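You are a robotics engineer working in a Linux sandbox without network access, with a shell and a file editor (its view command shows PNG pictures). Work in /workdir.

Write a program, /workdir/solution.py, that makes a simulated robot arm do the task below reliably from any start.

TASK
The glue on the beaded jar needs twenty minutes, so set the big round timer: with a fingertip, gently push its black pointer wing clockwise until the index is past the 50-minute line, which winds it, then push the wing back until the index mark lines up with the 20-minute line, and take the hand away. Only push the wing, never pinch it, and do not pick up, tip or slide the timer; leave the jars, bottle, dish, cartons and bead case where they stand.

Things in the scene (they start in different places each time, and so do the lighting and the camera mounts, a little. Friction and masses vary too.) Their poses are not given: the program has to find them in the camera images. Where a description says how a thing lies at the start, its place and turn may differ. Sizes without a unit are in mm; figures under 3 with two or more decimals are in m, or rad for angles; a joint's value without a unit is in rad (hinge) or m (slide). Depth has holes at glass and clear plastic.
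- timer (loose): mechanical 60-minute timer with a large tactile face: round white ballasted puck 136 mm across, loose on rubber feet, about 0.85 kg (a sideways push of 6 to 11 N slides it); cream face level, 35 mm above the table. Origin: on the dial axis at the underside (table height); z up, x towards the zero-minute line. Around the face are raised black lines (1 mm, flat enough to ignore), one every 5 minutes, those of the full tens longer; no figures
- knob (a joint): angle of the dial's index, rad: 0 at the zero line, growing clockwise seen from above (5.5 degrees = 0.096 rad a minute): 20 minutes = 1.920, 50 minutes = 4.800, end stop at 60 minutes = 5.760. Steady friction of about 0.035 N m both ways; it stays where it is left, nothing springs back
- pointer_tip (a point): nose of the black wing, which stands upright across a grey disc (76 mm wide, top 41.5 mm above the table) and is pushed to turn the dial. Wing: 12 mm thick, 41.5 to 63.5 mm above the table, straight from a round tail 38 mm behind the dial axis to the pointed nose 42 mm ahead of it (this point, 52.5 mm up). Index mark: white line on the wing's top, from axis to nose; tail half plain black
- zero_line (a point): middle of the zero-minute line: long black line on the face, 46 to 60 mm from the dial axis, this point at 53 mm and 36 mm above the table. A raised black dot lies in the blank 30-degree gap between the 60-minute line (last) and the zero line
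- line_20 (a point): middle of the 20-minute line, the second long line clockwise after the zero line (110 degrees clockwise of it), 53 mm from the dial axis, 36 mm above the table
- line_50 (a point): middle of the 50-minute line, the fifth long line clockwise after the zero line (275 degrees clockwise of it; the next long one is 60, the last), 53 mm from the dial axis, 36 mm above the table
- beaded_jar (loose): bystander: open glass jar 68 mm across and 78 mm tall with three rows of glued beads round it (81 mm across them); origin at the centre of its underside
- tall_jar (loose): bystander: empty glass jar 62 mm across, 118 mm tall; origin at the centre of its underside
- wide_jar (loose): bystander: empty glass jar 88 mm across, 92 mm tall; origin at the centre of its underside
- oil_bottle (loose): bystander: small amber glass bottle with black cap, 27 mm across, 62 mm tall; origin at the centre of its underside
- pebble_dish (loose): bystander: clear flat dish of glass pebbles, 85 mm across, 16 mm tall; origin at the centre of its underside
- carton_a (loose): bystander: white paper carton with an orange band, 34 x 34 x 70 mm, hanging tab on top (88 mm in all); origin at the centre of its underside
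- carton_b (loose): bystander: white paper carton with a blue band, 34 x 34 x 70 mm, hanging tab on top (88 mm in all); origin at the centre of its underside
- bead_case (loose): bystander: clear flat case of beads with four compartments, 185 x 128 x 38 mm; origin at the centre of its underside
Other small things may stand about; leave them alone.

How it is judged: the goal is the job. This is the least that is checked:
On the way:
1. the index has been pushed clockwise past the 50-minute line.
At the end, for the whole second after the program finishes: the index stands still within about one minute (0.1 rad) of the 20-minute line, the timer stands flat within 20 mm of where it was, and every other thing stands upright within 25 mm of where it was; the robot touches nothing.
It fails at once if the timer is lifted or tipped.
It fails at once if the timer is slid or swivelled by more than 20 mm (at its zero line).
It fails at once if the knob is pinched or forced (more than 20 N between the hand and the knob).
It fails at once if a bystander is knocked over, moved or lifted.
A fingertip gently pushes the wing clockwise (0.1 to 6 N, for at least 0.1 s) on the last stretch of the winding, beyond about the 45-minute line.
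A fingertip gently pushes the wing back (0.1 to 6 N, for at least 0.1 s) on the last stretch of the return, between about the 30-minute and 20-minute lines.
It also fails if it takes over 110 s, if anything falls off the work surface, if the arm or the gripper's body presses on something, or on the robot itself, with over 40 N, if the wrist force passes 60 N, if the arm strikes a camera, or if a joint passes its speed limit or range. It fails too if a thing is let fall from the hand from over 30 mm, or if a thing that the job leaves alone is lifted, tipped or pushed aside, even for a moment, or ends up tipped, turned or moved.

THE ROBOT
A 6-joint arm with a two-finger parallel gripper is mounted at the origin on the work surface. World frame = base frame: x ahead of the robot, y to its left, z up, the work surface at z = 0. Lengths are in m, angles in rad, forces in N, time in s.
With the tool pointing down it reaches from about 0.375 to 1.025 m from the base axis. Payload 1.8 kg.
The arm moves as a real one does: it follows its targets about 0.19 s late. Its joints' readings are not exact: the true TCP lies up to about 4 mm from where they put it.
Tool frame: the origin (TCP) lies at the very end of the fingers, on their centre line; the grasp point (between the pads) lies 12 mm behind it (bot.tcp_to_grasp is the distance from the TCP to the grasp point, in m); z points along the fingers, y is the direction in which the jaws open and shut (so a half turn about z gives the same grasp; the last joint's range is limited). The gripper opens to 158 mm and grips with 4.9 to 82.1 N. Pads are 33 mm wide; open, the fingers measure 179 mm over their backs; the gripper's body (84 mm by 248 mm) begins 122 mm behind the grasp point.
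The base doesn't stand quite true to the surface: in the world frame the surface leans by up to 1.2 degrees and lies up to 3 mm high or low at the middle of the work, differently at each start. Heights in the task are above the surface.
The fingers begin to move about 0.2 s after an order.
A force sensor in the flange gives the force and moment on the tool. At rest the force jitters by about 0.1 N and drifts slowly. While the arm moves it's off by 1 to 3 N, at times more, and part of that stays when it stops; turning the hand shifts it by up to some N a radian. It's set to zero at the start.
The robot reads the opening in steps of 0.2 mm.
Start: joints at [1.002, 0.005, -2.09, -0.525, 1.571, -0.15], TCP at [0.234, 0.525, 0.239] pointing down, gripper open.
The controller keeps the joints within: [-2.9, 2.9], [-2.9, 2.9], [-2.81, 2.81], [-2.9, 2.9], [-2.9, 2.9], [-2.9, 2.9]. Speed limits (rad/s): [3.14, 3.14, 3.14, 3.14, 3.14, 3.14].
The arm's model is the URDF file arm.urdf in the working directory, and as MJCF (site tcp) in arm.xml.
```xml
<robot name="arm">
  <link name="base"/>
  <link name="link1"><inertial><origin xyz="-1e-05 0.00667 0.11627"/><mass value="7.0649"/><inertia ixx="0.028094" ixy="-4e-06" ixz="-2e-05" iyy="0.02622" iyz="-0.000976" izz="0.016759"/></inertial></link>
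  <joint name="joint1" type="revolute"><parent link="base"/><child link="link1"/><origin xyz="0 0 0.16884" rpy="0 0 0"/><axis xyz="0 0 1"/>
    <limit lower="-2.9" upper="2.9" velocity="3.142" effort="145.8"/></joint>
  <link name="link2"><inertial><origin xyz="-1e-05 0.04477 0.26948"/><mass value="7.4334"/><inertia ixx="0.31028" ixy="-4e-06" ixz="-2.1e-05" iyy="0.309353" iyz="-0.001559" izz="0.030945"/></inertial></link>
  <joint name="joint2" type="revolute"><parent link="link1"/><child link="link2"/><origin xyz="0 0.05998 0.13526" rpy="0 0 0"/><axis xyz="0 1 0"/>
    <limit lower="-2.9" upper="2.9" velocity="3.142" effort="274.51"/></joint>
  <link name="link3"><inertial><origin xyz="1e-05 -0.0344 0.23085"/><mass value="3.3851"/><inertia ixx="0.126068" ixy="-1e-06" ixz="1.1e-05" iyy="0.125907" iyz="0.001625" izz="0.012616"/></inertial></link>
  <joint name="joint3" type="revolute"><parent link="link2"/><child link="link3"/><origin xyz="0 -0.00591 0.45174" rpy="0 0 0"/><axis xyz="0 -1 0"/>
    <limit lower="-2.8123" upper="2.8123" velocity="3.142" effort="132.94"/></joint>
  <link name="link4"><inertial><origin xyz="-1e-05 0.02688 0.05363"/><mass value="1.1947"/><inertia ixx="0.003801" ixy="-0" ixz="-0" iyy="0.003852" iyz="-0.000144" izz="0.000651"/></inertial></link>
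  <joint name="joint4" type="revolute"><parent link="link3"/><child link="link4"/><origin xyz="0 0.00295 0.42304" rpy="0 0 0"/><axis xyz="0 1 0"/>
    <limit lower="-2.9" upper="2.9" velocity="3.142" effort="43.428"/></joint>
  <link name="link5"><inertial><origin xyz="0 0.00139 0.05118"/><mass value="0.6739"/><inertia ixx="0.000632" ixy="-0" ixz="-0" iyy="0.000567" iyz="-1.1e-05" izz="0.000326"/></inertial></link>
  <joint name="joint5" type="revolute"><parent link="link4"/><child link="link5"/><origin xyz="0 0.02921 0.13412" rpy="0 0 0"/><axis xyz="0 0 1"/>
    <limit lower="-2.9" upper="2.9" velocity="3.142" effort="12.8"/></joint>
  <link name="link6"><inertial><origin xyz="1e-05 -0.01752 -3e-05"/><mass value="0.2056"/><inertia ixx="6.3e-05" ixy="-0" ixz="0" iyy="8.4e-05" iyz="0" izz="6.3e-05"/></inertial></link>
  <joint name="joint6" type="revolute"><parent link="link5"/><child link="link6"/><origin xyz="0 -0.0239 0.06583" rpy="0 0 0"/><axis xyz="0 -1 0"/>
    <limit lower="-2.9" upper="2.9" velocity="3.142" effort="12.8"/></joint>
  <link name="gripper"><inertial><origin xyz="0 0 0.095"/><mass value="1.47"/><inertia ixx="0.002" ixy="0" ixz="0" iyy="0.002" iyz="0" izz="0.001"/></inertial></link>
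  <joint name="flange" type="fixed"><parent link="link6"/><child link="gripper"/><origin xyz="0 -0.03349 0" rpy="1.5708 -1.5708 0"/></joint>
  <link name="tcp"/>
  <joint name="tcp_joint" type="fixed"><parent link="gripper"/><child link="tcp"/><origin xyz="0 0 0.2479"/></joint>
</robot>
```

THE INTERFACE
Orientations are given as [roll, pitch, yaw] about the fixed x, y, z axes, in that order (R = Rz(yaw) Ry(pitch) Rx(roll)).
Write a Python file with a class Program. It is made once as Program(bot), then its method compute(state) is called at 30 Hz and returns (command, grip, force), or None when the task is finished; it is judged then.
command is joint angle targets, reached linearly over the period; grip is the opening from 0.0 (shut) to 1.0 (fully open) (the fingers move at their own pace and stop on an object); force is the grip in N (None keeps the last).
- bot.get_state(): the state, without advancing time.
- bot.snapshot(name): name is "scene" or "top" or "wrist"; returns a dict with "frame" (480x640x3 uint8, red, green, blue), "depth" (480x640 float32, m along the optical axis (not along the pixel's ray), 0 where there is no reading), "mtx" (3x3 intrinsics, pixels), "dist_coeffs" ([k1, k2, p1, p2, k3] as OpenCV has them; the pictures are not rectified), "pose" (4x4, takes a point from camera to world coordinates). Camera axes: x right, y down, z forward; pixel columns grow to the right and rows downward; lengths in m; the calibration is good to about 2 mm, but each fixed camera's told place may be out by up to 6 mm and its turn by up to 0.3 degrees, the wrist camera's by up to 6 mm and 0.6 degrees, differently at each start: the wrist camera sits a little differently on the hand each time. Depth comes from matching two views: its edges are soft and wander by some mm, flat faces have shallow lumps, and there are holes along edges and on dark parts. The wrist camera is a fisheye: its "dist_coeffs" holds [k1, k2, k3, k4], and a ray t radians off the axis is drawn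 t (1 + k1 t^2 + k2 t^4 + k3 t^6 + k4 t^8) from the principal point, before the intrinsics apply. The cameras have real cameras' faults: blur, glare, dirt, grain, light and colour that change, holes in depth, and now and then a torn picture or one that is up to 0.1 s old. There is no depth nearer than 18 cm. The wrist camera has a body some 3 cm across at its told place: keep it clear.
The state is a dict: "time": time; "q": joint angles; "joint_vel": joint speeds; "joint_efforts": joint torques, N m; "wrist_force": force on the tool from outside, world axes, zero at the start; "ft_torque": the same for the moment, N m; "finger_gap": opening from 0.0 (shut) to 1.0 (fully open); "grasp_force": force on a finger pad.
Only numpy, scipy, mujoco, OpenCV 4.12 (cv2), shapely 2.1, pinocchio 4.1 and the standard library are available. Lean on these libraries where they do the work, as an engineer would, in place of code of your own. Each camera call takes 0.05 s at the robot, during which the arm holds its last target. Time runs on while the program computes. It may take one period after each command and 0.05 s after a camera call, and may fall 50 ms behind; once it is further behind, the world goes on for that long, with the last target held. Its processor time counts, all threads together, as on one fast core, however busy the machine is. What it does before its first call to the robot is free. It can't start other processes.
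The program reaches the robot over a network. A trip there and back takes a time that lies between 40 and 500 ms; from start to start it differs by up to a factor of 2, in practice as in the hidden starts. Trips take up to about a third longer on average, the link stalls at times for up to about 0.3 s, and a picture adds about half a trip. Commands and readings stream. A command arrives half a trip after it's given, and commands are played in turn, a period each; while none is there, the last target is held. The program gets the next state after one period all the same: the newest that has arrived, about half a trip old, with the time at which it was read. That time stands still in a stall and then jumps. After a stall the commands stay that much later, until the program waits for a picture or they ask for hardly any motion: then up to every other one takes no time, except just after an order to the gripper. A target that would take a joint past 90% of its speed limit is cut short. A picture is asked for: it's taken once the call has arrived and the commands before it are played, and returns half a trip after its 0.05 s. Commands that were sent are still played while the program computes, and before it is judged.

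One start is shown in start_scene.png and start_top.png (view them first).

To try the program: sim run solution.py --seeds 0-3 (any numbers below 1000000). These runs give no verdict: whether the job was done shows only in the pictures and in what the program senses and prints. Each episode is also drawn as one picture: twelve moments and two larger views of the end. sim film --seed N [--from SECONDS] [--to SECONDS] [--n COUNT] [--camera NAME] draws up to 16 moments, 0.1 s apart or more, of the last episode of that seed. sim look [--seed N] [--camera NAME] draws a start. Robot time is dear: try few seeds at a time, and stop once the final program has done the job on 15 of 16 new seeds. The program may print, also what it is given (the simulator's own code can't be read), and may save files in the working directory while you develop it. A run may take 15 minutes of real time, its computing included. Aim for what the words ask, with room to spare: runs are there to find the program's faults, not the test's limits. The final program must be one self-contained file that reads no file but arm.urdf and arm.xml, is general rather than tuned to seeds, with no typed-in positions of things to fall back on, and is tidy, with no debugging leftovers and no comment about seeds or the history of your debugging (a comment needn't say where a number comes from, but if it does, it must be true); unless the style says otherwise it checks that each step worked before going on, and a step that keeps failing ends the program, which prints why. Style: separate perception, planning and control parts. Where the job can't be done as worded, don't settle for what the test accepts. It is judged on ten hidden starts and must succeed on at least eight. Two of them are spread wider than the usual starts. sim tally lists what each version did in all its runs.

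View /workdir/start_scene.png

View /workdir/start_top.png

```bash
cd /workdir; ls -la; cat arm.xml; sim --help; sim run --help; nproc
```

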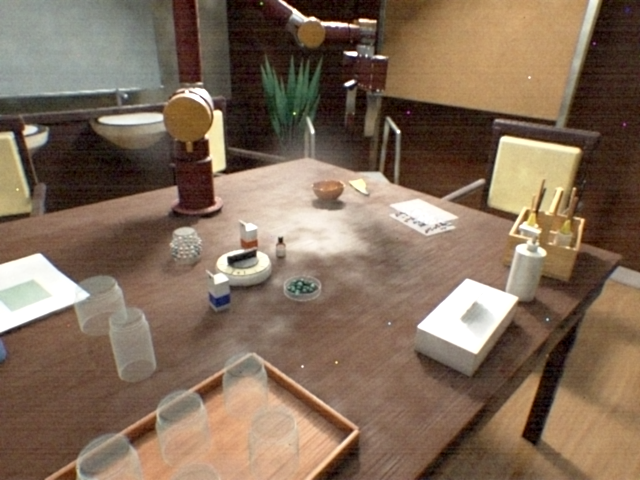

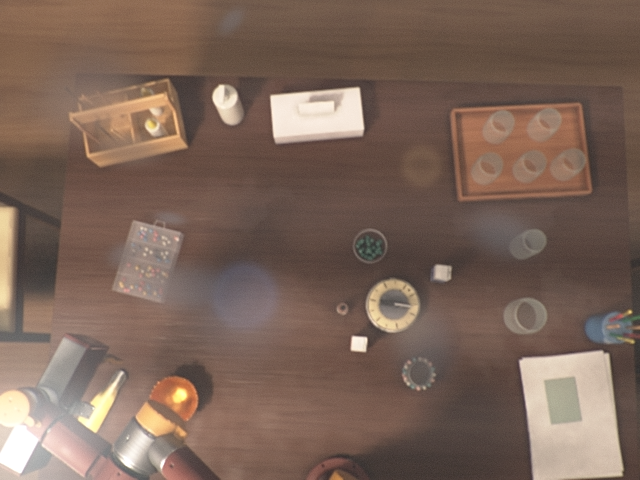

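```text
total 884
drwxr-xr-x  3 agent agent   4096 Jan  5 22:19 .
drwxr-xr-x 23 root  root    4096 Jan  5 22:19 ..
-rw-r--r--  1 agent agent   3046 Jan  1  1970 arm.urdf
-rw-r--r--  1 agent agent   2087 Jan  1  1970 arm.xml
drwxr-xr-x  2 agent agent   4096 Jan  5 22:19 pics
-rw-r--r--  1 agent agent 447298 Jan  1  1970 start_scene.png
-rw-r--r--  1 agent agent 433368 Jan  1  1970 start_top.png
<mujoco model="arm">
  <compiler angle="radian" eulerseq="XYZ"/>
  <worldbody>
    <body name="link1" pos="0 0 0.16884" euler="0 0 0">
      <joint name="joint1" axis="0 0 1" range="-2.9 2.9" armature="2.21"/>
      <inertial pos="-1e-05 0.00667 0.11627" mass="7.0649" fullinertia="0.028094 0.02622 0.016759 -4e-06 -2e-05 -0.000976"/>
      <body name="link2" pos="0 0.05998 0.13526" euler="0 0 0">
        <joint name="joint2" axis="0 1 0" range="-2.9 2.9" armature="5.34"/>
        <inertial pos="-1e-05 0.04477 0.26948" mass="7.4334" fullinertia="0.31028 0.309353 0.030945 -4e-06 -2.1e-05 -0.001559"/>
        <body name="link3" pos="0 -0.00591 0.45174" euler="0 0 0">
          <joint name="joint3" axis="0 -1 0" range="-2.8123 2.8123" armature="1.81"/>
          <inertial pos="1e-05 -0.0344 0.23085" mass="3.3851" fullinertia="0.126068 0.125907 0.012616 -1e-06 1.1e-05 0.001625"/>
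          <body name="link4" pos="0 0.00295 0.42304" euler="0 0 0">
            <joint name="joint4" axis="0 1 0" range="-2.9 2.9" armature="0.324"/>
            <inertial pos="-1e-05 0.02688 0.05363" mass="1.1947" fullinertia="0.003801 0.003852 0.000651 -0 -0 -0.000144"/>
            <body name="link5" pos="0 0.02921 0.13412" euler="0 0 0">
              <joint name="joint5" axis="0 0 1" range="-2.9 2.9" armature="0.0776"/>
              <inertial pos="0 0.00139 0.05118" mass="0.6739" fullinertia="0.000632 0.000567 0.000326 -0 -0 -1.1e-05"/>
              <body name="link6" pos="0 -0.0239 0.06583" euler="0 0 0">
                <joint name="joint6" axis="0 -1 0" range="-2.9 2.9" armature="0.0645"/>
                <inertial pos="1e-05 -0.01752 -3e-05" mass="0.2056" fullinertia="6.3e-05 8.4e-05 6.3e-05 -0 0 0"/>
                <body name="gripper" pos="0 -0.03349 0" euler="1.5708 -1.5708 0">
                  <inertial pos="0 0 0.095" mass="1.47" diaginertia="0.002 0.002 0.001"/>
                  <site name="tcp" pos="0 0 0.2479"/>
                </body>
              </body>
            </body>
          </body>
        </body>
      </body>
    </body>
  </worldbody>
</mujoco>usage: sim [-h] {run,look,film,tally} ...

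positional arguments:
  {run,look,film,tally}

options:
  -h, --help            show this help message and exit
usage: sim run [-h] [--seeds SEEDS] [--film] program

positional arguments:
  program

options:
  -h, --help     show this help message and exit
  --seeds SEEDS
  --film
4
```

```bash
cd /workdir; sim look --help; for s in 1 2 3 4 5 6; do sim look --seed $s --camera top; done; sim look --seed 1 --camera wrist; ls pics
```

```text
usage: sim look [-h] [--seed SEED] [--camera CAMERA]

options:
  -h, --help       show this help message and exit
  --seed SEED
  --camera CAMERA
picture: /workdir/pics/look_1.png
picture: /workdir/pics/look_2.png
picture: /workdir/pics/look_3.png
picture: /workdir/pics/look_4.png
picture: /workdir/pics/look_5.png
picture: /workdir/pics/look_6.png
picture: /workdir/pics/look_7.png
look_1.png
look_2.png
look_3.png
look_4.png
look_5.png
look_6.png
look_7.png
```

```bash
cd /workdir; python3 -c "
import cv2,numpy as np
I=[cv2.imread(f'pics/look_{i}.png') for i in range(1,8)]
print([i.shape for i in I])
cv2.imwrite('m.png',np.vstack([np.hstack(I[0:3]),np.hstack(I[3:6])]))"
```

View /workdir/m.png

View /workdir/pics/look_7.png

```text
[(480, 640, 3), (480, 640, 3), (480, 640, 3), (480, 640, 3), (480, 640, 3), (480, 640, 3), (480, 640, 3)]
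```

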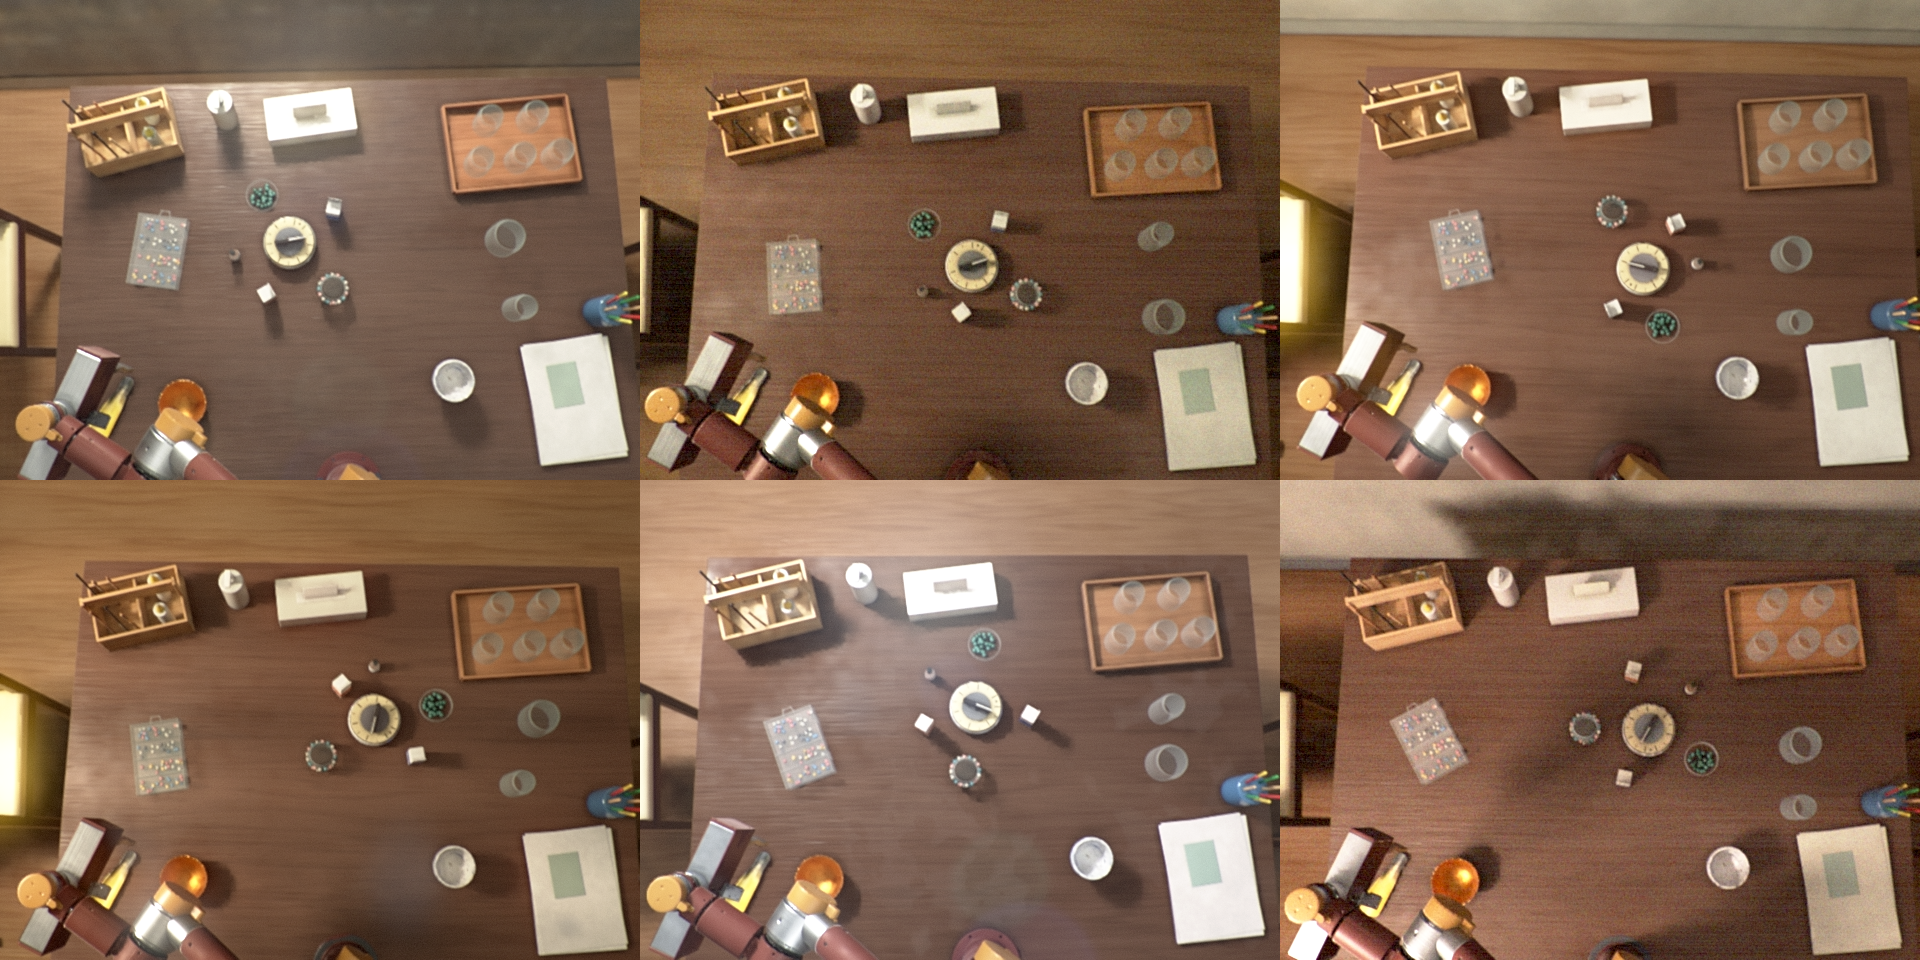

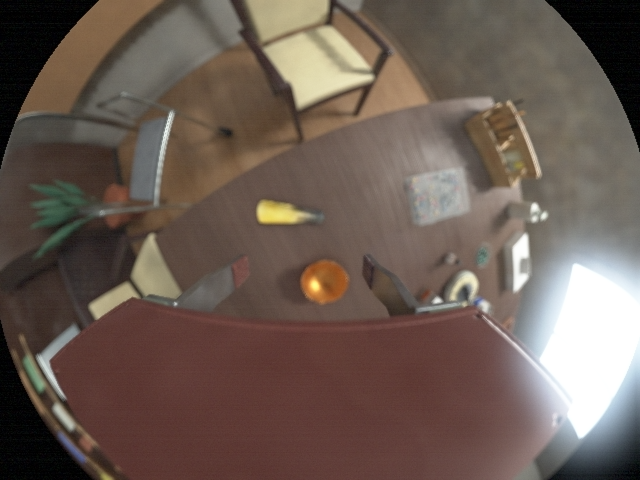

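```bash
cd /workdir; mkdir -p data; cat > probe0.py <<'E'
import numpy as np, pickle, time
class Program:
    def __init__(s,bot):
        s.bot=bot; s.n=0; s.q=np.array(bot.get_state()['q']); s.d={}
        print(bot.get_state(), [a for a in dir(bot) if not a.startswith('_')])
    def compute(s,st):
        s.n+=1
        if s.n==1:
            for c in ('top','scene','wrist'):
                s.d[c]=s.bot.snapshot(c); print(c,s.bot.get_state()['time'],{k:v for k,v in s.d[c].items() if k not in('frame','depth')})
        if s.n%6==0: print(st['time'],st['finger_gap'],st['grasp_force'],st['wrist_force'])
        if s.n==75:
            for c in ('top','scene','wrist'): s.d[c+'2']=s.bot.snapshot(c)
            s.d['st']=st
            pickle.dump(s.d,open('data/p0_%d.pkl'%int(abs(s.d['top']['pose'][0,3])*1e6),'wb')); return None
        return s.q,0.0,10
E
time sim run probe0.py --seeds 1; ls data
```

```text
seed 1: ran (5.53 s)
  peaks (forces smoothed over 0.04 s; joint_speed as a share of its limit): {'wrist_N': 0.29, 'joint_speed': 0.0}
  printed:
    {'time': 0.0, 'q': array([ 1.00176391,  0.01041855, -2.09055442, -0.51839178,  1.57108691,
           -0.15050154]), 'joint_vel': array([-3.21837034e-03,  1.79207684e-04,  1.04769297e-03,  2.67250111e-05,
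           -3.92373280e-03,  7.78486000e-04]), 'joint_efforts': array([-4.48969400e-01, -2.44029643e+01,  3.09959879e+01, -5.50002899e+00,
           -2.75896493e-02,  7.39147845e-03]), 'wrist_force': array([0., 0., 0.]), 'ft_torque': array([0.01179397, 0.00786219, 0.0044441 ]), 'grasp_force': 0.0, 'finger_gap': 0.9996706359260198} ['PlanningError', 'get_state', 'snapshot', 'tcp_to_grasp']
    top 0.2083 {'mtx': array([[608.8       ,   0.        , 326.96666667],
           [  0.        , 608.8       , 256.03333333],
           [  0.        ,   0.        ,   1.        ]]), 'dist_coeffs': array([-0.0193,  0.    ,  0.    ,  0.    ,  0.    ]), 'pose': array([[-2.00100735e-02, -9.89338091e-01,  1.44255810e-01,
             3.46749503e-01],
           [-9.99793244e-01,  2.03222187e-02,  6.90500609e-04,
             5.20871866e-02],
           [-3.61473668e-03, -1.44212167e-01, -9.89540188e-01,
             1.59029275e+00],
           [ 0.00000000e+00,  0.00000000e+00,  0.00000000e+00,
             1.00000000e+00]])}
    scene 0.4917 {'mtx': array([[426.58666667,   0.        , 319.5       ],
           [  0.        , 426.58666667, 239.5       ],
           [  0.        ,   0.        ,   1.        ]]), 'dist_coeffs': array([-0.05,  0.06,  0.  ,  0.  ,  0.  ]), 'pose': array([[ 0.7239871 ,  0.2949639 , -0.62356954,  1.247644  ],
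           [ 0.68979923, -0.31538621,  0.65169668, -0.65773221],
           [-0.00443824, -0.90195778, -0.43180142,  0.5262144 ],
           [ 0.        ,  0.        ,  0.        ,  1.        ]])}
    wrist 0.775 {'mtx': array([[178.94      ,   0.        , 321.24      ],
           [  0.        , 178.94      , 243.56666667],
           [  0.        ,   0.        ,   1.        ]]), 'dist_coeffs': array([ 0.07289, -0.02824,  0.00303, -0.00043]), 'pose': array([[ 9.13322568e-01, -3.94117578e-01, -1.02534004e-01,
             2.85191895e-01],
           [-4.07235827e-01, -8.84473452e-01, -2.27740408e-01,
             5.92568053e-01],
           [-9.32106881e-04,  2.49755974e-01, -9.68308362e-01,
             4.60490189e-01],
           [ 0.00000000e+00,  0.00000000e+00,  0.00000000e+00,
             1.00000000e+00]])}
    0.9667 0.9996706359260198 0.0 [ 0.09034527  0.28271025 -0.14123719]
    1.175 0.9973017481631619 0.0 [ 0.03427231  0.33854376 -0.13042861]
    1.375 0.6857930073473524 0.0 [ 0.06558234  0.2585618  -0.01500124]
    1.5583 0.33875095008867495 0.0 [-0.10396898  0.00036937  0.02290222]
    1.7417 0.029611097035723333 0.0 [ 0.06073773  0.02137339 -0.03541789]
    1.9583 0.0035533316442868 0.0 [ 0.15296735 -0.16945117  0.00864143]
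    2.175 0.0035533316442868 0.0 [0.12788135 0.23392059 0.18434385]
    2.3417 0.0035533316442868 0.0 [-0.09350722  0.11198455 -0.05923496]
    2.575 0.0035533316442868 0.0 [0.13591943 0.10909011 0.01356976]
    2.775 0.0035533316442868 0.0 [ 0.04825188  0.08966323 -0.00231389]
    2.975 0.0035533316442868 0.0 [-0.05995535  0.11798614 -0.14795868]
    3.15 0.0035533316442868 0.0 [0.18446961 0.09611836 0.04567154]
seed 1 drawn, picture: /workdir/pics/film_1_1.png
1 run
p0_346749.pkl

real	0m13.840s
user	0m0.030s
sys	0m0.004s
```

```bash
cd /workdir; cat > a.py <<'E'
import pickle,cv2,numpy as np,mujoco
np.set_printoptions(precision=4,suppress=True)
d=pickle.load(open('data/p0_346749.pkl','rb'))
m=mujoco.MjModel.from_xml_path('arm.xml');D=mujoco.MjData(m);D.qpos[:]=d['st']['q'];mujoco.mj_kinematics(m,D)
T=np.eye(4);T[:3,:3]=D.site_xmat[0].reshape(3,3);T[:3,3]=D.site_xpos[0];print(T);print(np.linalg.inv(T)@d['wrist2']['pose'])
def dv(x,a,b): return cv2.applyColorMap((np.clip((x-a)/(b-a),0,1)*255).astype('u1'),cv2.COLORMAP_TURBO)
r1=np.hstack([d[c]['frame'][...,::-1] for c in('top2','scene2','wrist2')])
r2=np.hstack([dv(d['top2']['depth'],1.4,1.75),dv(d['scene2']['depth'],.5,2),dv(d['wrist2']['depth'],0.1,.7)])
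cv2.imwrite('m.png',np.vstack([r1,r2]))
cv2.imwrite('m2.png',np.hstack([cv2.resize(d[c]['frame'][20:170,300:430,::-1],None,fx=6,fy=6,interpolation=cv2.INTER_CUBIC) for c in('scene','scene2')]))
E
python3 a.py
```

View /workdir/m.png

View /workdir/m2.png

View /workdir/pics/film_1_1.png

```text
[[ 0.4065  0.9136 -0.0064  0.2324]
 [ 0.9136 -0.4065 -0.0097  0.5234]
 [-0.0115 -0.0019 -0.9999  0.2344]
 [ 0.      0.      0.      1.    ]]
[[-0.0008 -0.9711 -0.2386  0.0821]
 [ 1.     -0.001   0.0007  0.0197]
 [-0.001  -0.2386  0.9711 -0.2271]
 [ 0.      0.      0.      1.    ]]
```

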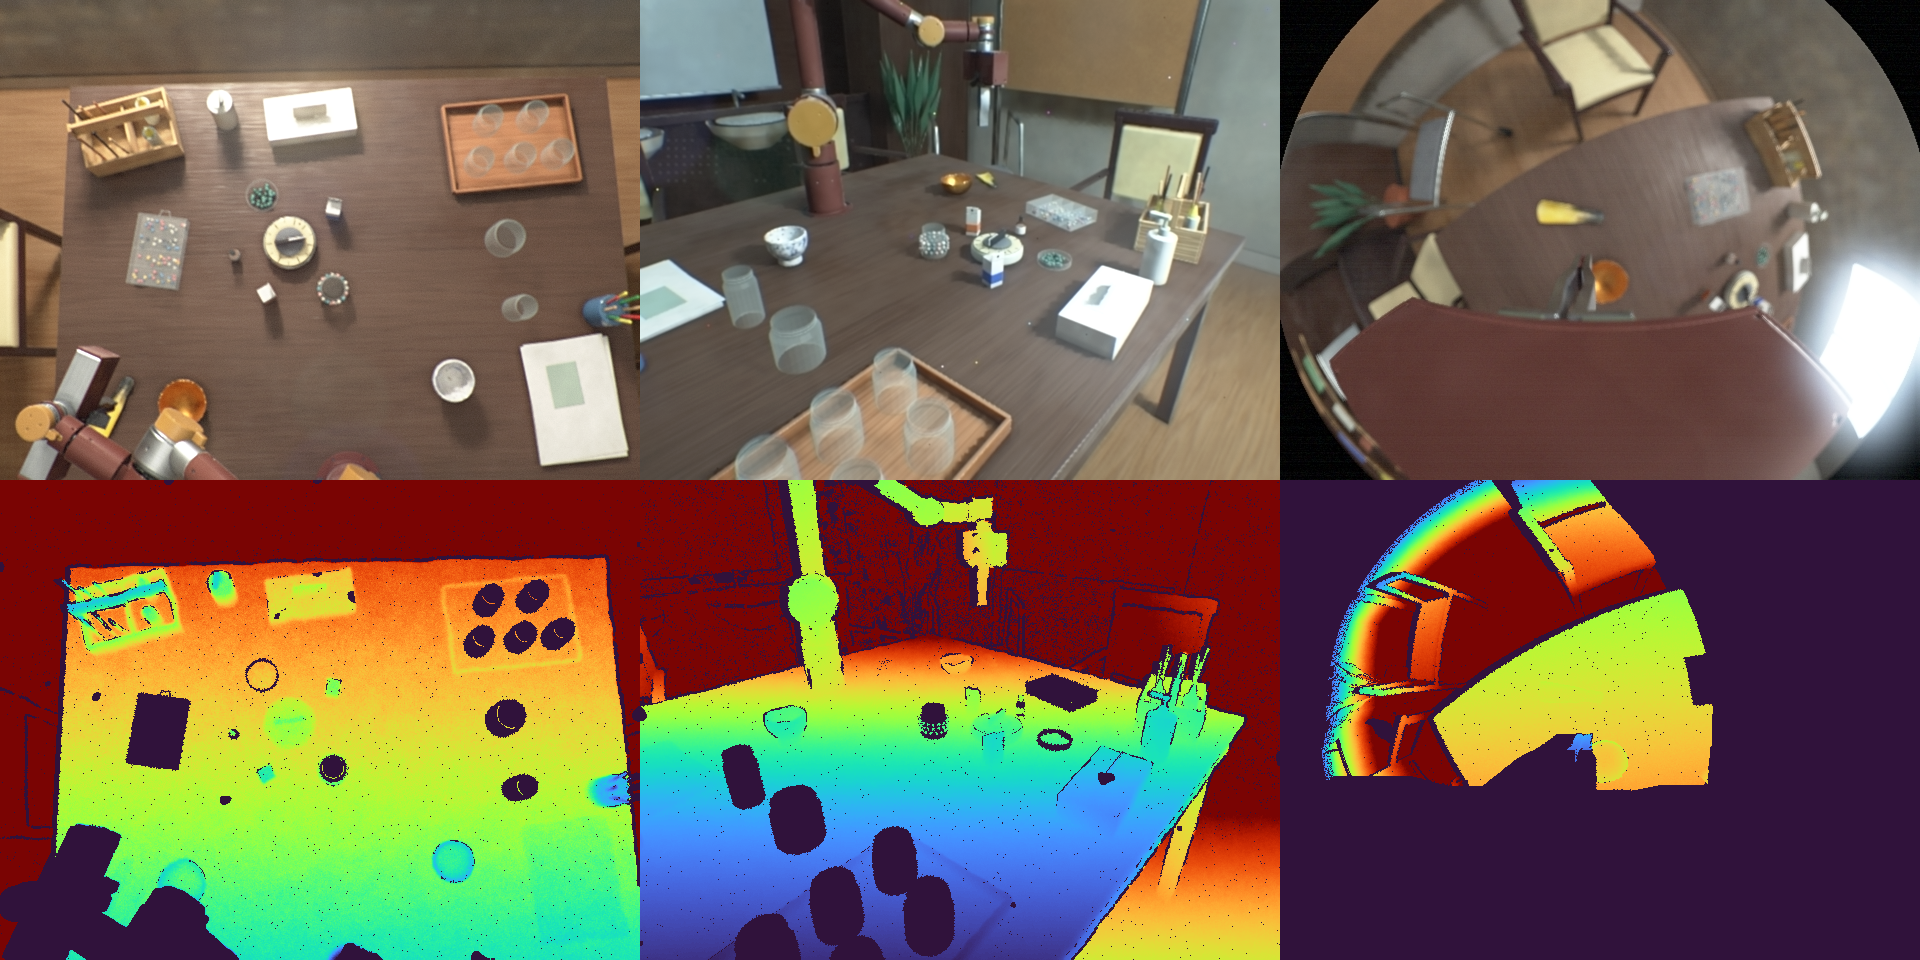

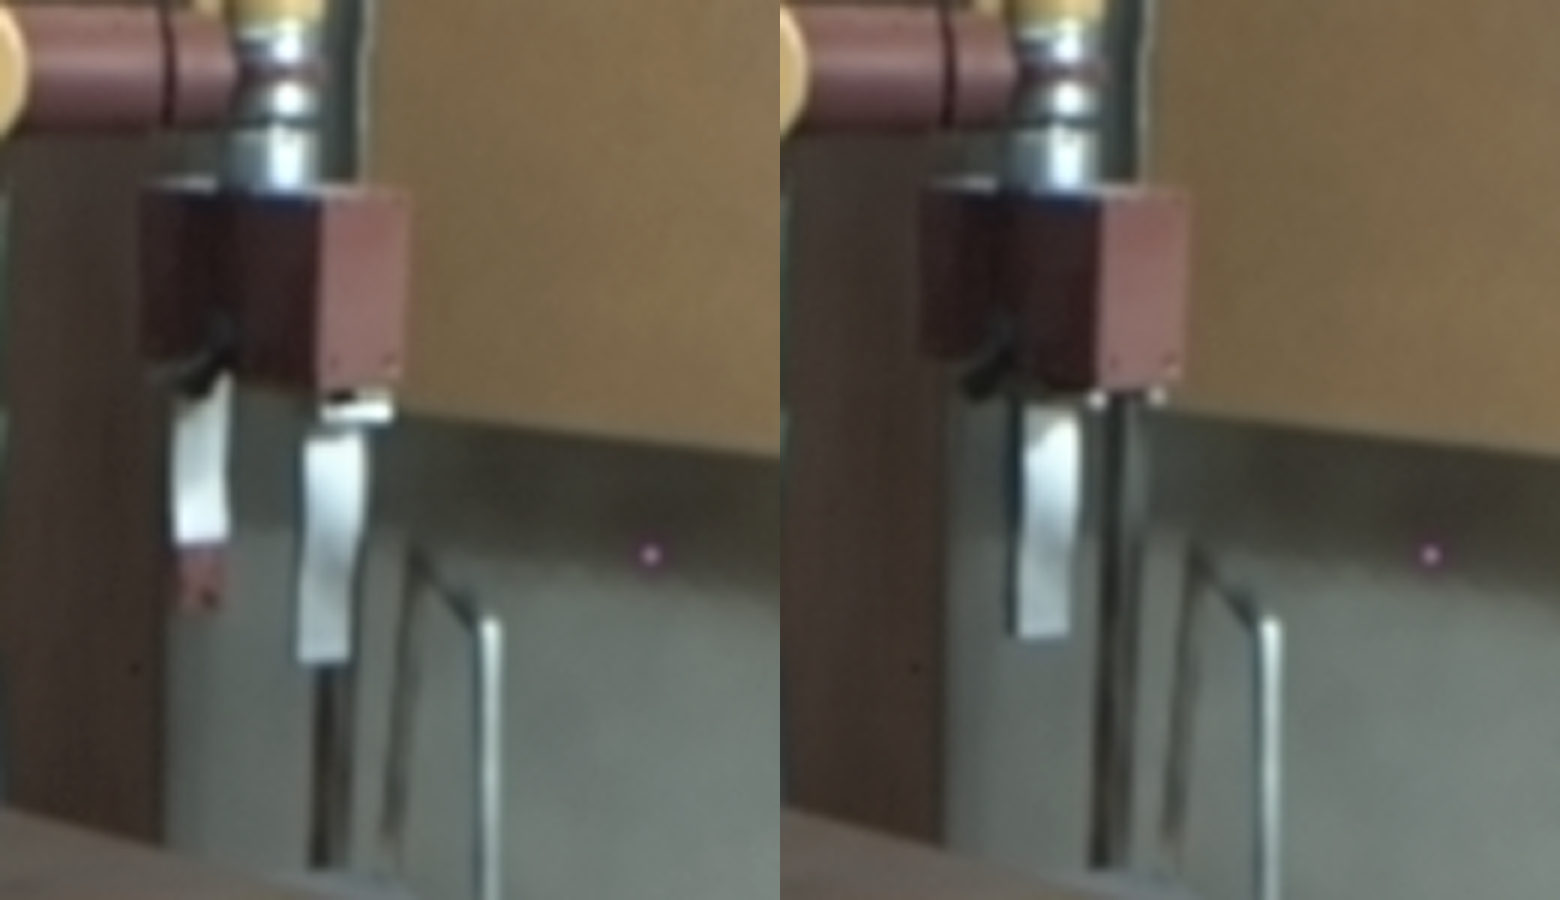

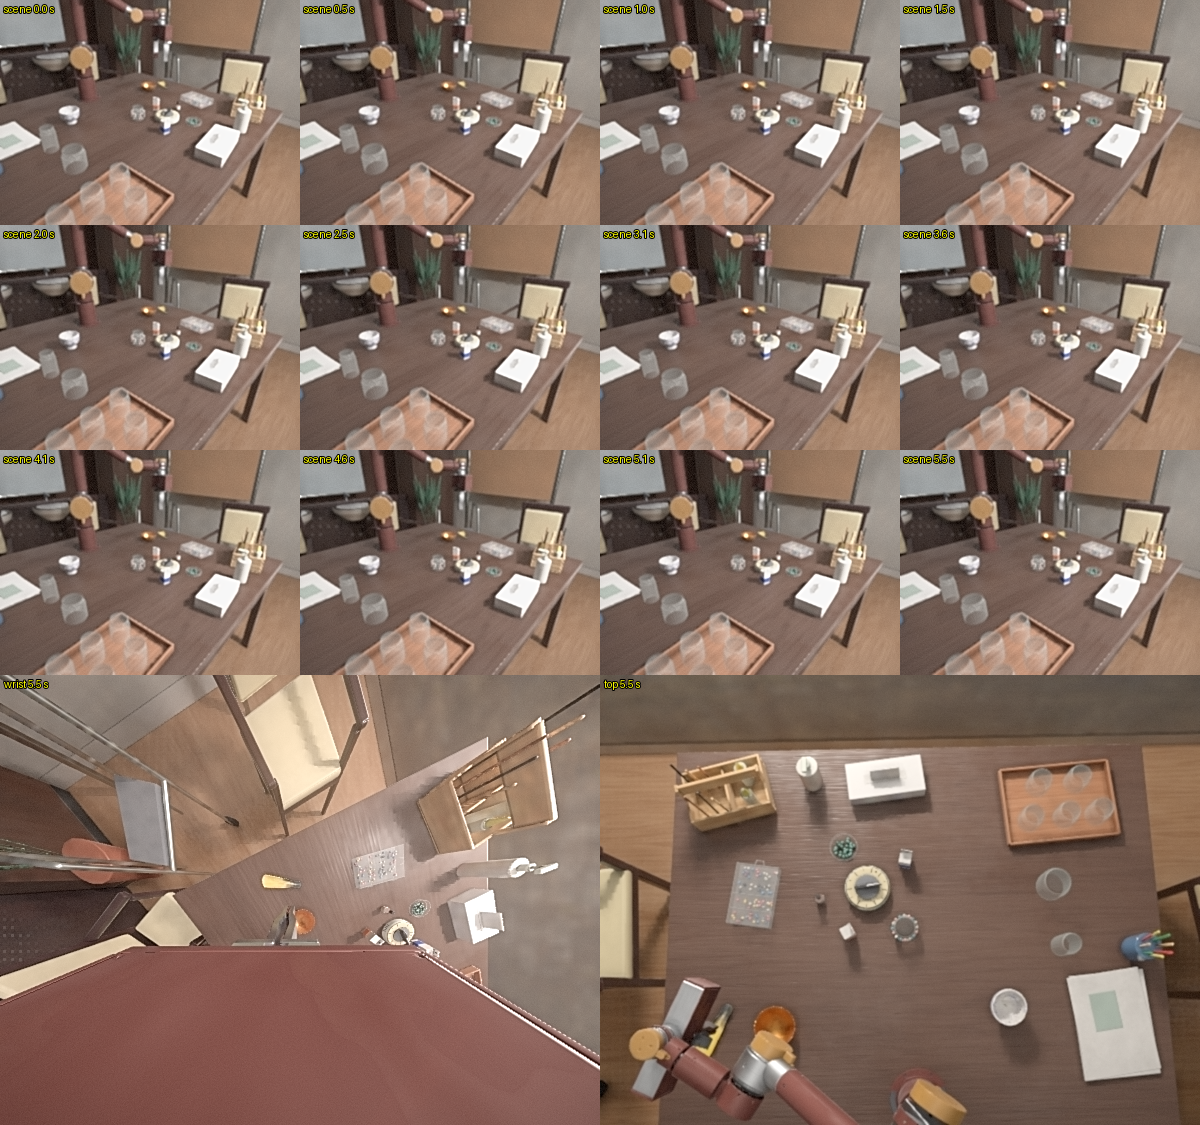

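```bash
cd /workdir; cat > base.py <<'E'
import cv2
import mujoco
import numpy as np
cv2.setNumThreads(1)
DT=1/30
FACE_Z=.035
class Failure(Exception): pass
class View:
    def __init__(self, shot, fisheye=False):
        self.grey = cv2.cvtColor(shot["frame"], cv2.COLOR_RGB2GRAY).astype(np.float32)
        self.depth = shot["depth"]
        self.mtx = np.asarray(shot["mtx"], float)
        self.dist = np.asarray(shot["dist_coeffs"], float)
        self.pose = np.array(shot["pose"], float)
        self.lens = cv2.fisheye if fisheye else cv2
    def pixels(self, points):
        local = (points.reshape(-1, 1, 3) - self.pose[:3, 3]) @ self.pose[:3, :3]
        uv = self.lens.projectPoints(local, np.zeros(3), np.zeros(3), self.mtx, self.dist)[0]
        return uv.reshape(points.shape[:-1] + (2,)).astype(np.float32)
    def cloud(self, step):
        rows, cols = np.nonzero(self.depth[::step, ::step] > 0)
        rows, cols = rows * step, cols * step
        uv = np.column_stack([cols, rows]).astype(float).reshape(-1, 1, 2)
        rays = self.lens.undistortPoints(uv, self.mtx, self.dist).reshape(-1, 2)
        local = np.column_stack([rays, np.ones(len(rays))]) * self.depth[rows, cols, None]
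        return local @ self.pose[:3, :3].T + self.pose[:3, 3]
def fit_table(p):
    r=np.hypot(p[:,0],p[:,1]); p=p[(r<1.05)&(p[:,0]>0.1)&(abs(p[:,2])<.04)]
    A=np.column_stack([p[:,:2],np.ones(len(p))]); c=np.array([0,0,np.median(p[:,2])])
    for t in (.02,.01,.006,.004,.004):
        k=abs(A@c-p[:,2])<t; c=np.linalg.lstsq(A[k],p[k,2],rcond=None)[0]
    return c
def find(v):
    pl=fit_table(v.cloud(3)); cell=.004
    x,y=np.meshgrid(np.arange(.15,1.1,cell),np.arange(-.7,.7,cell),indexing='ij')
    P=np.dstack([x,y,pl[0]*x+pl[1]*y+pl[2]+FACE_Z]); uv=v.pixels(P)
    d=cv2.remap(v.depth,uv,None,cv2.INTER_NEAREST); g=cv2.remap(v.grey,uv,None,cv2.INTER_LINEAR)
    above=(P-v.pose[:3,3])@v.pose[:3,2]-d
    def ring(im,a,b):
        k=np.arange(-23,24)*cell; r=np.hypot(*np.meshgrid(k,k)); K=((r>=a)&(r<=b)).astype('f4')
        return cv2.filter2D(im.astype('f4'),-1,K/K.sum())
    s=ring(abs(above)<.01,.042,.06)*ring((above<-.02)|(d==0),.076,.088)*np.clip(1-ring(g,0,.032)/(ring(g,.044,.062)+1),0,.3)/.3
    s=cv2.GaussianBlur(s,(0,0),1)
    i=np.unravel_index(s.argmax(),s.shape); return P[i],pl,s[i],(P,above,d,ring)
class Arm:
    def __init__(self):
        self.model = mujoco.MjModel.from_xml_path("arm.xml"); self.data = mujoco.MjData(self.model)
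    def frame(self,q):
        self.data.qpos[:]=q; mujoco.mj_kinematics(self.model,self.data)
        return self.data.site_xpos[0].copy(), self.data.site_xmat[0].reshape(3,3).copy()
    def solve(self,pose,q):
        q=np.array(q,float); c,s=np.cos(pose[3]),np.sin(pose[3]); G=np.array([[c,s,0],[s,-c,0],[0,0,-1]])
        q[5]=q[0]-pose[3]; J=np.zeros((6,6))
        for _ in range(60):
            p,R=self.frame(q); e=np.r_[pose[:3]-p,.5*np.cross(R.T,G.T).sum(0)]
            if abs(e).max()<1e-6: return q
            mujoco.mj_comPos(self.model,self.data); mujoco.mj_jacSite(self.model,self.data,J[:3],J[3:],0)
            dq=np.linalg.solve(J.T@J+1e-6*np.eye(6),J.T@e); q+=dq*min(1,.3/abs(dq).max())
        raise Failure('ik')
E
cat base.py > probe1.py; cat >> probe1.py <<'E'
import pickle
np.set_printoptions(precision=4,suppress=True)
class Program:
    def __init__(s,bot):
        s.arm=Arm(); s.bot=bot; s.st=bot.get_state(); s.q=np.array(s.st['q']); s.log=[]; s.shots=[]
        s.pose=np.r_[s.arm.frame(s.q)[0],s.q[0]-s.q[5]]; s.g=s.run()
    def snap(s,c):
        x=s.bot.snapshot(c); s.shots.append((c,x,s.pose.copy(),s.bot.get_state())); return x
    def move(s,p,T):
        a=s.pose.copy(); n=int(T/DT)
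        for i in range(1,n+1):
            u=i/n; u=u**3*(10-15*u+6*u*u); s.pose=a+(p-a)*u; s.q=s.arm.solve(s.pose,s.q); yield
    def wait(s,T):
        for i in range(int(T/DT)): yield
    def run(s):
        v=View(s.snap('top')); s.snap('scene'); c,pl,sc,(P,ab,d,ring)=find(v); print(c,pl,sc)
        q1=s.arm.solve(np.r_[c,0],s.q)[0]
        for i,q6 in enumerate((-2.36,-.785,.785,2.36)):
            yaw=q1-q6; p=np.r_[c[0]-.04*np.cos(yaw),c[1]-.04*np.sin(yaw),c[2]+.055,yaw]
            if i==0: yield from s.move(np.r_[p[:2],.23,yaw],3)
            yield from s.move(p,1.8); yield from s.wait(.5); s.snap('wrist'); s.snap('scene')
            print(s.pose,(s.arm.frame(s.st['q'])[0]-s.pose[:3])*1e3,s.st['q']-s.q,s.st['wrist_force'])
        free=ring((abs(ab+.035)<.012)&(d>0),0,.07)>.98
        dist=np.where(free&(np.hypot(P[...,0],P[...,1])>.42),np.linalg.norm(P-c,axis=2),9); t=P[np.unravel_index(dist.argmin(),dist.shape)]
        yield from s.move(np.r_[s.pose[:2],.17,yaw],1); yield from s.move(np.r_[t[:2],.17,yaw],1.2)
        yield from s.move(np.r_[t[:2],t[2]-.035+.014,yaw],1.8); yield from s.wait(.6); s.snap('wrist'); yield from s.wait(.2)
        f0=s.st['wrist_force'][2]
        for i in range(300):
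            s.pose[2]-=.003*DT; s.q=s.arm.solve(s.pose,s.q); yield
            if s.st['wrist_force'][2]-f0>3: break
        print('touch',s.arm.frame(s.st['q'])[0],t[2]-.035)
        yield from s.move(s.pose+[0,0,.02,0],.5); yield from s.wait(.4)
        pickle.dump((s.shots,s.log),open('data/p1_%d.pkl'%int(abs(v.pose[0,3])*1e6),'wb'))
    def compute(s,st):
        s.st=st
        try: next(s.g)
        except StopIteration: return None
        s.log.append((st,s.q.copy(),s.pose.copy())); return s.q,0.,10
E
sim run probe1.py --seeds 1-3; sim run probe1.py --seeds 6; ls data
```

```text
seed 1: ran (28.13 s, 0.08 s of it while the program computed)
  peaks (forces smoothed over 0.04 s; joint_speed as a share of its limit): {'wrist_N': 16.98, 'joint_speed': 0.54}
  printed:
    [0.614  0.148  0.0324] [-0.0185  0.0025  0.0084] 0.9056866
    [0.6451 0.1228 0.0874 2.4596] [ 0.3568 -0.0084  0.5813] [-0.0001 -0.0006  0.0004  0.0002  0.0001 -0.    ] [1.4523 3.9775 0.4202]
    [0.5887 0.1171 0.0874 0.8846] [-0.1093  0.1455 -0.7798] [ 0.0002  0.0016  0.0004 -0.0001  0.0001 -0.0019] [-0.681  -0.4423 -0.029 ]
    [ 0.583   0.1733  0.0874 -0.6854] [ 0.3711 -1.5192  0.7317] [-0.0026 -0.0018 -0.0018 -0.0023  0.     -0.0013] [-4.6828  1.2123 -0.4551]
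    [ 0.6395  0.1789  0.0874 -2.2604] [-0.9928  2.5586 -0.4229] [ 0.004   0.0004 -0.0003 -0.      0.0002 -0.0012] [-3.2668  5.9994 -0.3558]
    touch [ 0.6021  0.004  -0.0033] -0.0027628784852985894
seed 2: ran (29.85 s, 0.09 s of it while the program computed)
  peaks (forces smoothed over 0.04 s; joint_speed as a share of its limit): {'wrist_N': 20.26, 'joint_speed': 0.54}
  printed:
    [0.558  0.024  0.0374] [ 0.0062  0.0135 -0.0014] 0.9192999
    [ 0.5831 -0.0072  0.0924  2.248 ] [0.3693 0.033  0.6047] [ 0.     -0.0008  0.0005  0.0005  0.0002 -0.    ] [-0.4177  0.8961  0.5969]
    [ 0.5267 -0.0009  0.0924  0.673 ] [-0.1032 -0.033  -0.6373] [ 0.      0.0015  0.0003 -0.0001 -0.0002 -0.0017] [-0.0487 -0.8785 -0.3649]
    [ 0.533   0.0553  0.0924 -0.897 ] [ 0.1717 -1.7605  0.8648] [-0.0032 -0.0023 -0.0021 -0.0029 -0.0002 -0.0019] [-2.3596 -0.8428 -0.4045]
    [ 0.5894  0.0488  0.0924 -2.472 ] [-0.3857  1.7988 -0.322 ] [ 0.0032  0.0004 -0.0002 -0.     -0.0003 -0.0013] [-1.8304  1.3646 -0.4162]
    touch [ 0.6018 -0.1044 -0.0052] 0.0009606215869462295
seed 3: ran (32.2 s, 0.09 s of it while the program computed)
  peaks (forces smoothed over 0.04 s; joint_speed as a share of its limit): {'wrist_N': 27.57, 'joint_speed': 0.54}
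  printed:
    [ 0.526  -0.032   0.0368] [ 0.0182  0.0013 -0.0077] 0.93090904
    [ 0.5474 -0.0658  0.0918  2.1349] [ 0.4225 -0.1059  0.7727] [-0.0001 -0.0012  0.0008  0.0012  0.0002 -0.    ] [-1.0218  0.4566 -0.1283]
    [ 0.4921 -0.0532  0.0918  0.5599] [-0.5067  0.472  -1.9687] [ 0.0005  0.0046  0.0007  0.0002  0.0002 -0.0102] [ 0.0664 -0.6095 -0.3188]
    [ 0.5047  0.0019  0.0918 -1.0101] [-0.082  -2.9749  1.4907] [-0.0057 -0.0043 -0.0038 -0.005  -0.0003 -0.0061] [-0.5475 -2.0549 -0.3623]
    [ 0.56   -0.0109  0.0918 -2.5851] [-1.1268  3.6532 -0.746 ] [ 0.0063 -0.0002 -0.0022 -0.0007 -0.0003 -0.026 ] [-2.0113 -1.1884 -0.5583]
    touch [ 0.4976  0.0999 -0.0055] 0.0014670621691429409
seed 1 drawn, picture: /workdir/pics/film_4_1.png
seed 2 drawn, picture: /workdir/pics/film_4_2.png
seed 3 drawn, picture: /workdir/pics/film_4_3.png
3 run
seed 6: ran (30.66 s, 0.14 s of it while the program computed)
  peaks (forces smoothed over 0.04 s; joint_speed as a share of its limit): {'wrist_N': 21.51, 'joint_speed': 0.5}
  printed:
    [ 0.602  -0.072   0.0418] [-0.0145 -0.0019  0.0154] 0.928898
    [ 0.6221 -0.1066  0.0968  2.0983] [ 0.3256 -0.1388  0.739 ] [-0.0001 -0.001   0.0006  0.0009  0.0001 -0.    ] [-2.8578 -0.345   0.1923]
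    [ 0.5674 -0.092   0.0968  0.5233] [-0.059   0.1536 -0.7645] [ 0.0002  0.0017  0.0003 -0.0001  0.0001 -0.0019] [ 1.2988 -1.2115 -0.292 ]
    [ 0.582  -0.0374  0.0968 -1.0467] [-0.2096 -2.1751  1.0604] [-0.0038 -0.0027 -0.0025 -0.0031  0.     -0.0025] [ 0.4907 -5.1938  0.1055]
    [ 0.6367 -0.0521  0.0968 -2.6217] [-0.3299  3.1785 -0.6746] [ 0.0048  0.0005 -0.0009 -0.0002  0.     -0.0079] [-3.9366 -4.1463  0.0373]
    touch [ 0.4702 -0.0999  0.0012] 0.008800796844314618
seed 6 drawn, picture: /workdir/pics/film_5_6.png
1 run
p0_346749.pkl
p1_313336.pkl
p1_326262.pkl
p1_346749.pkl
p1_380110.pkl
```

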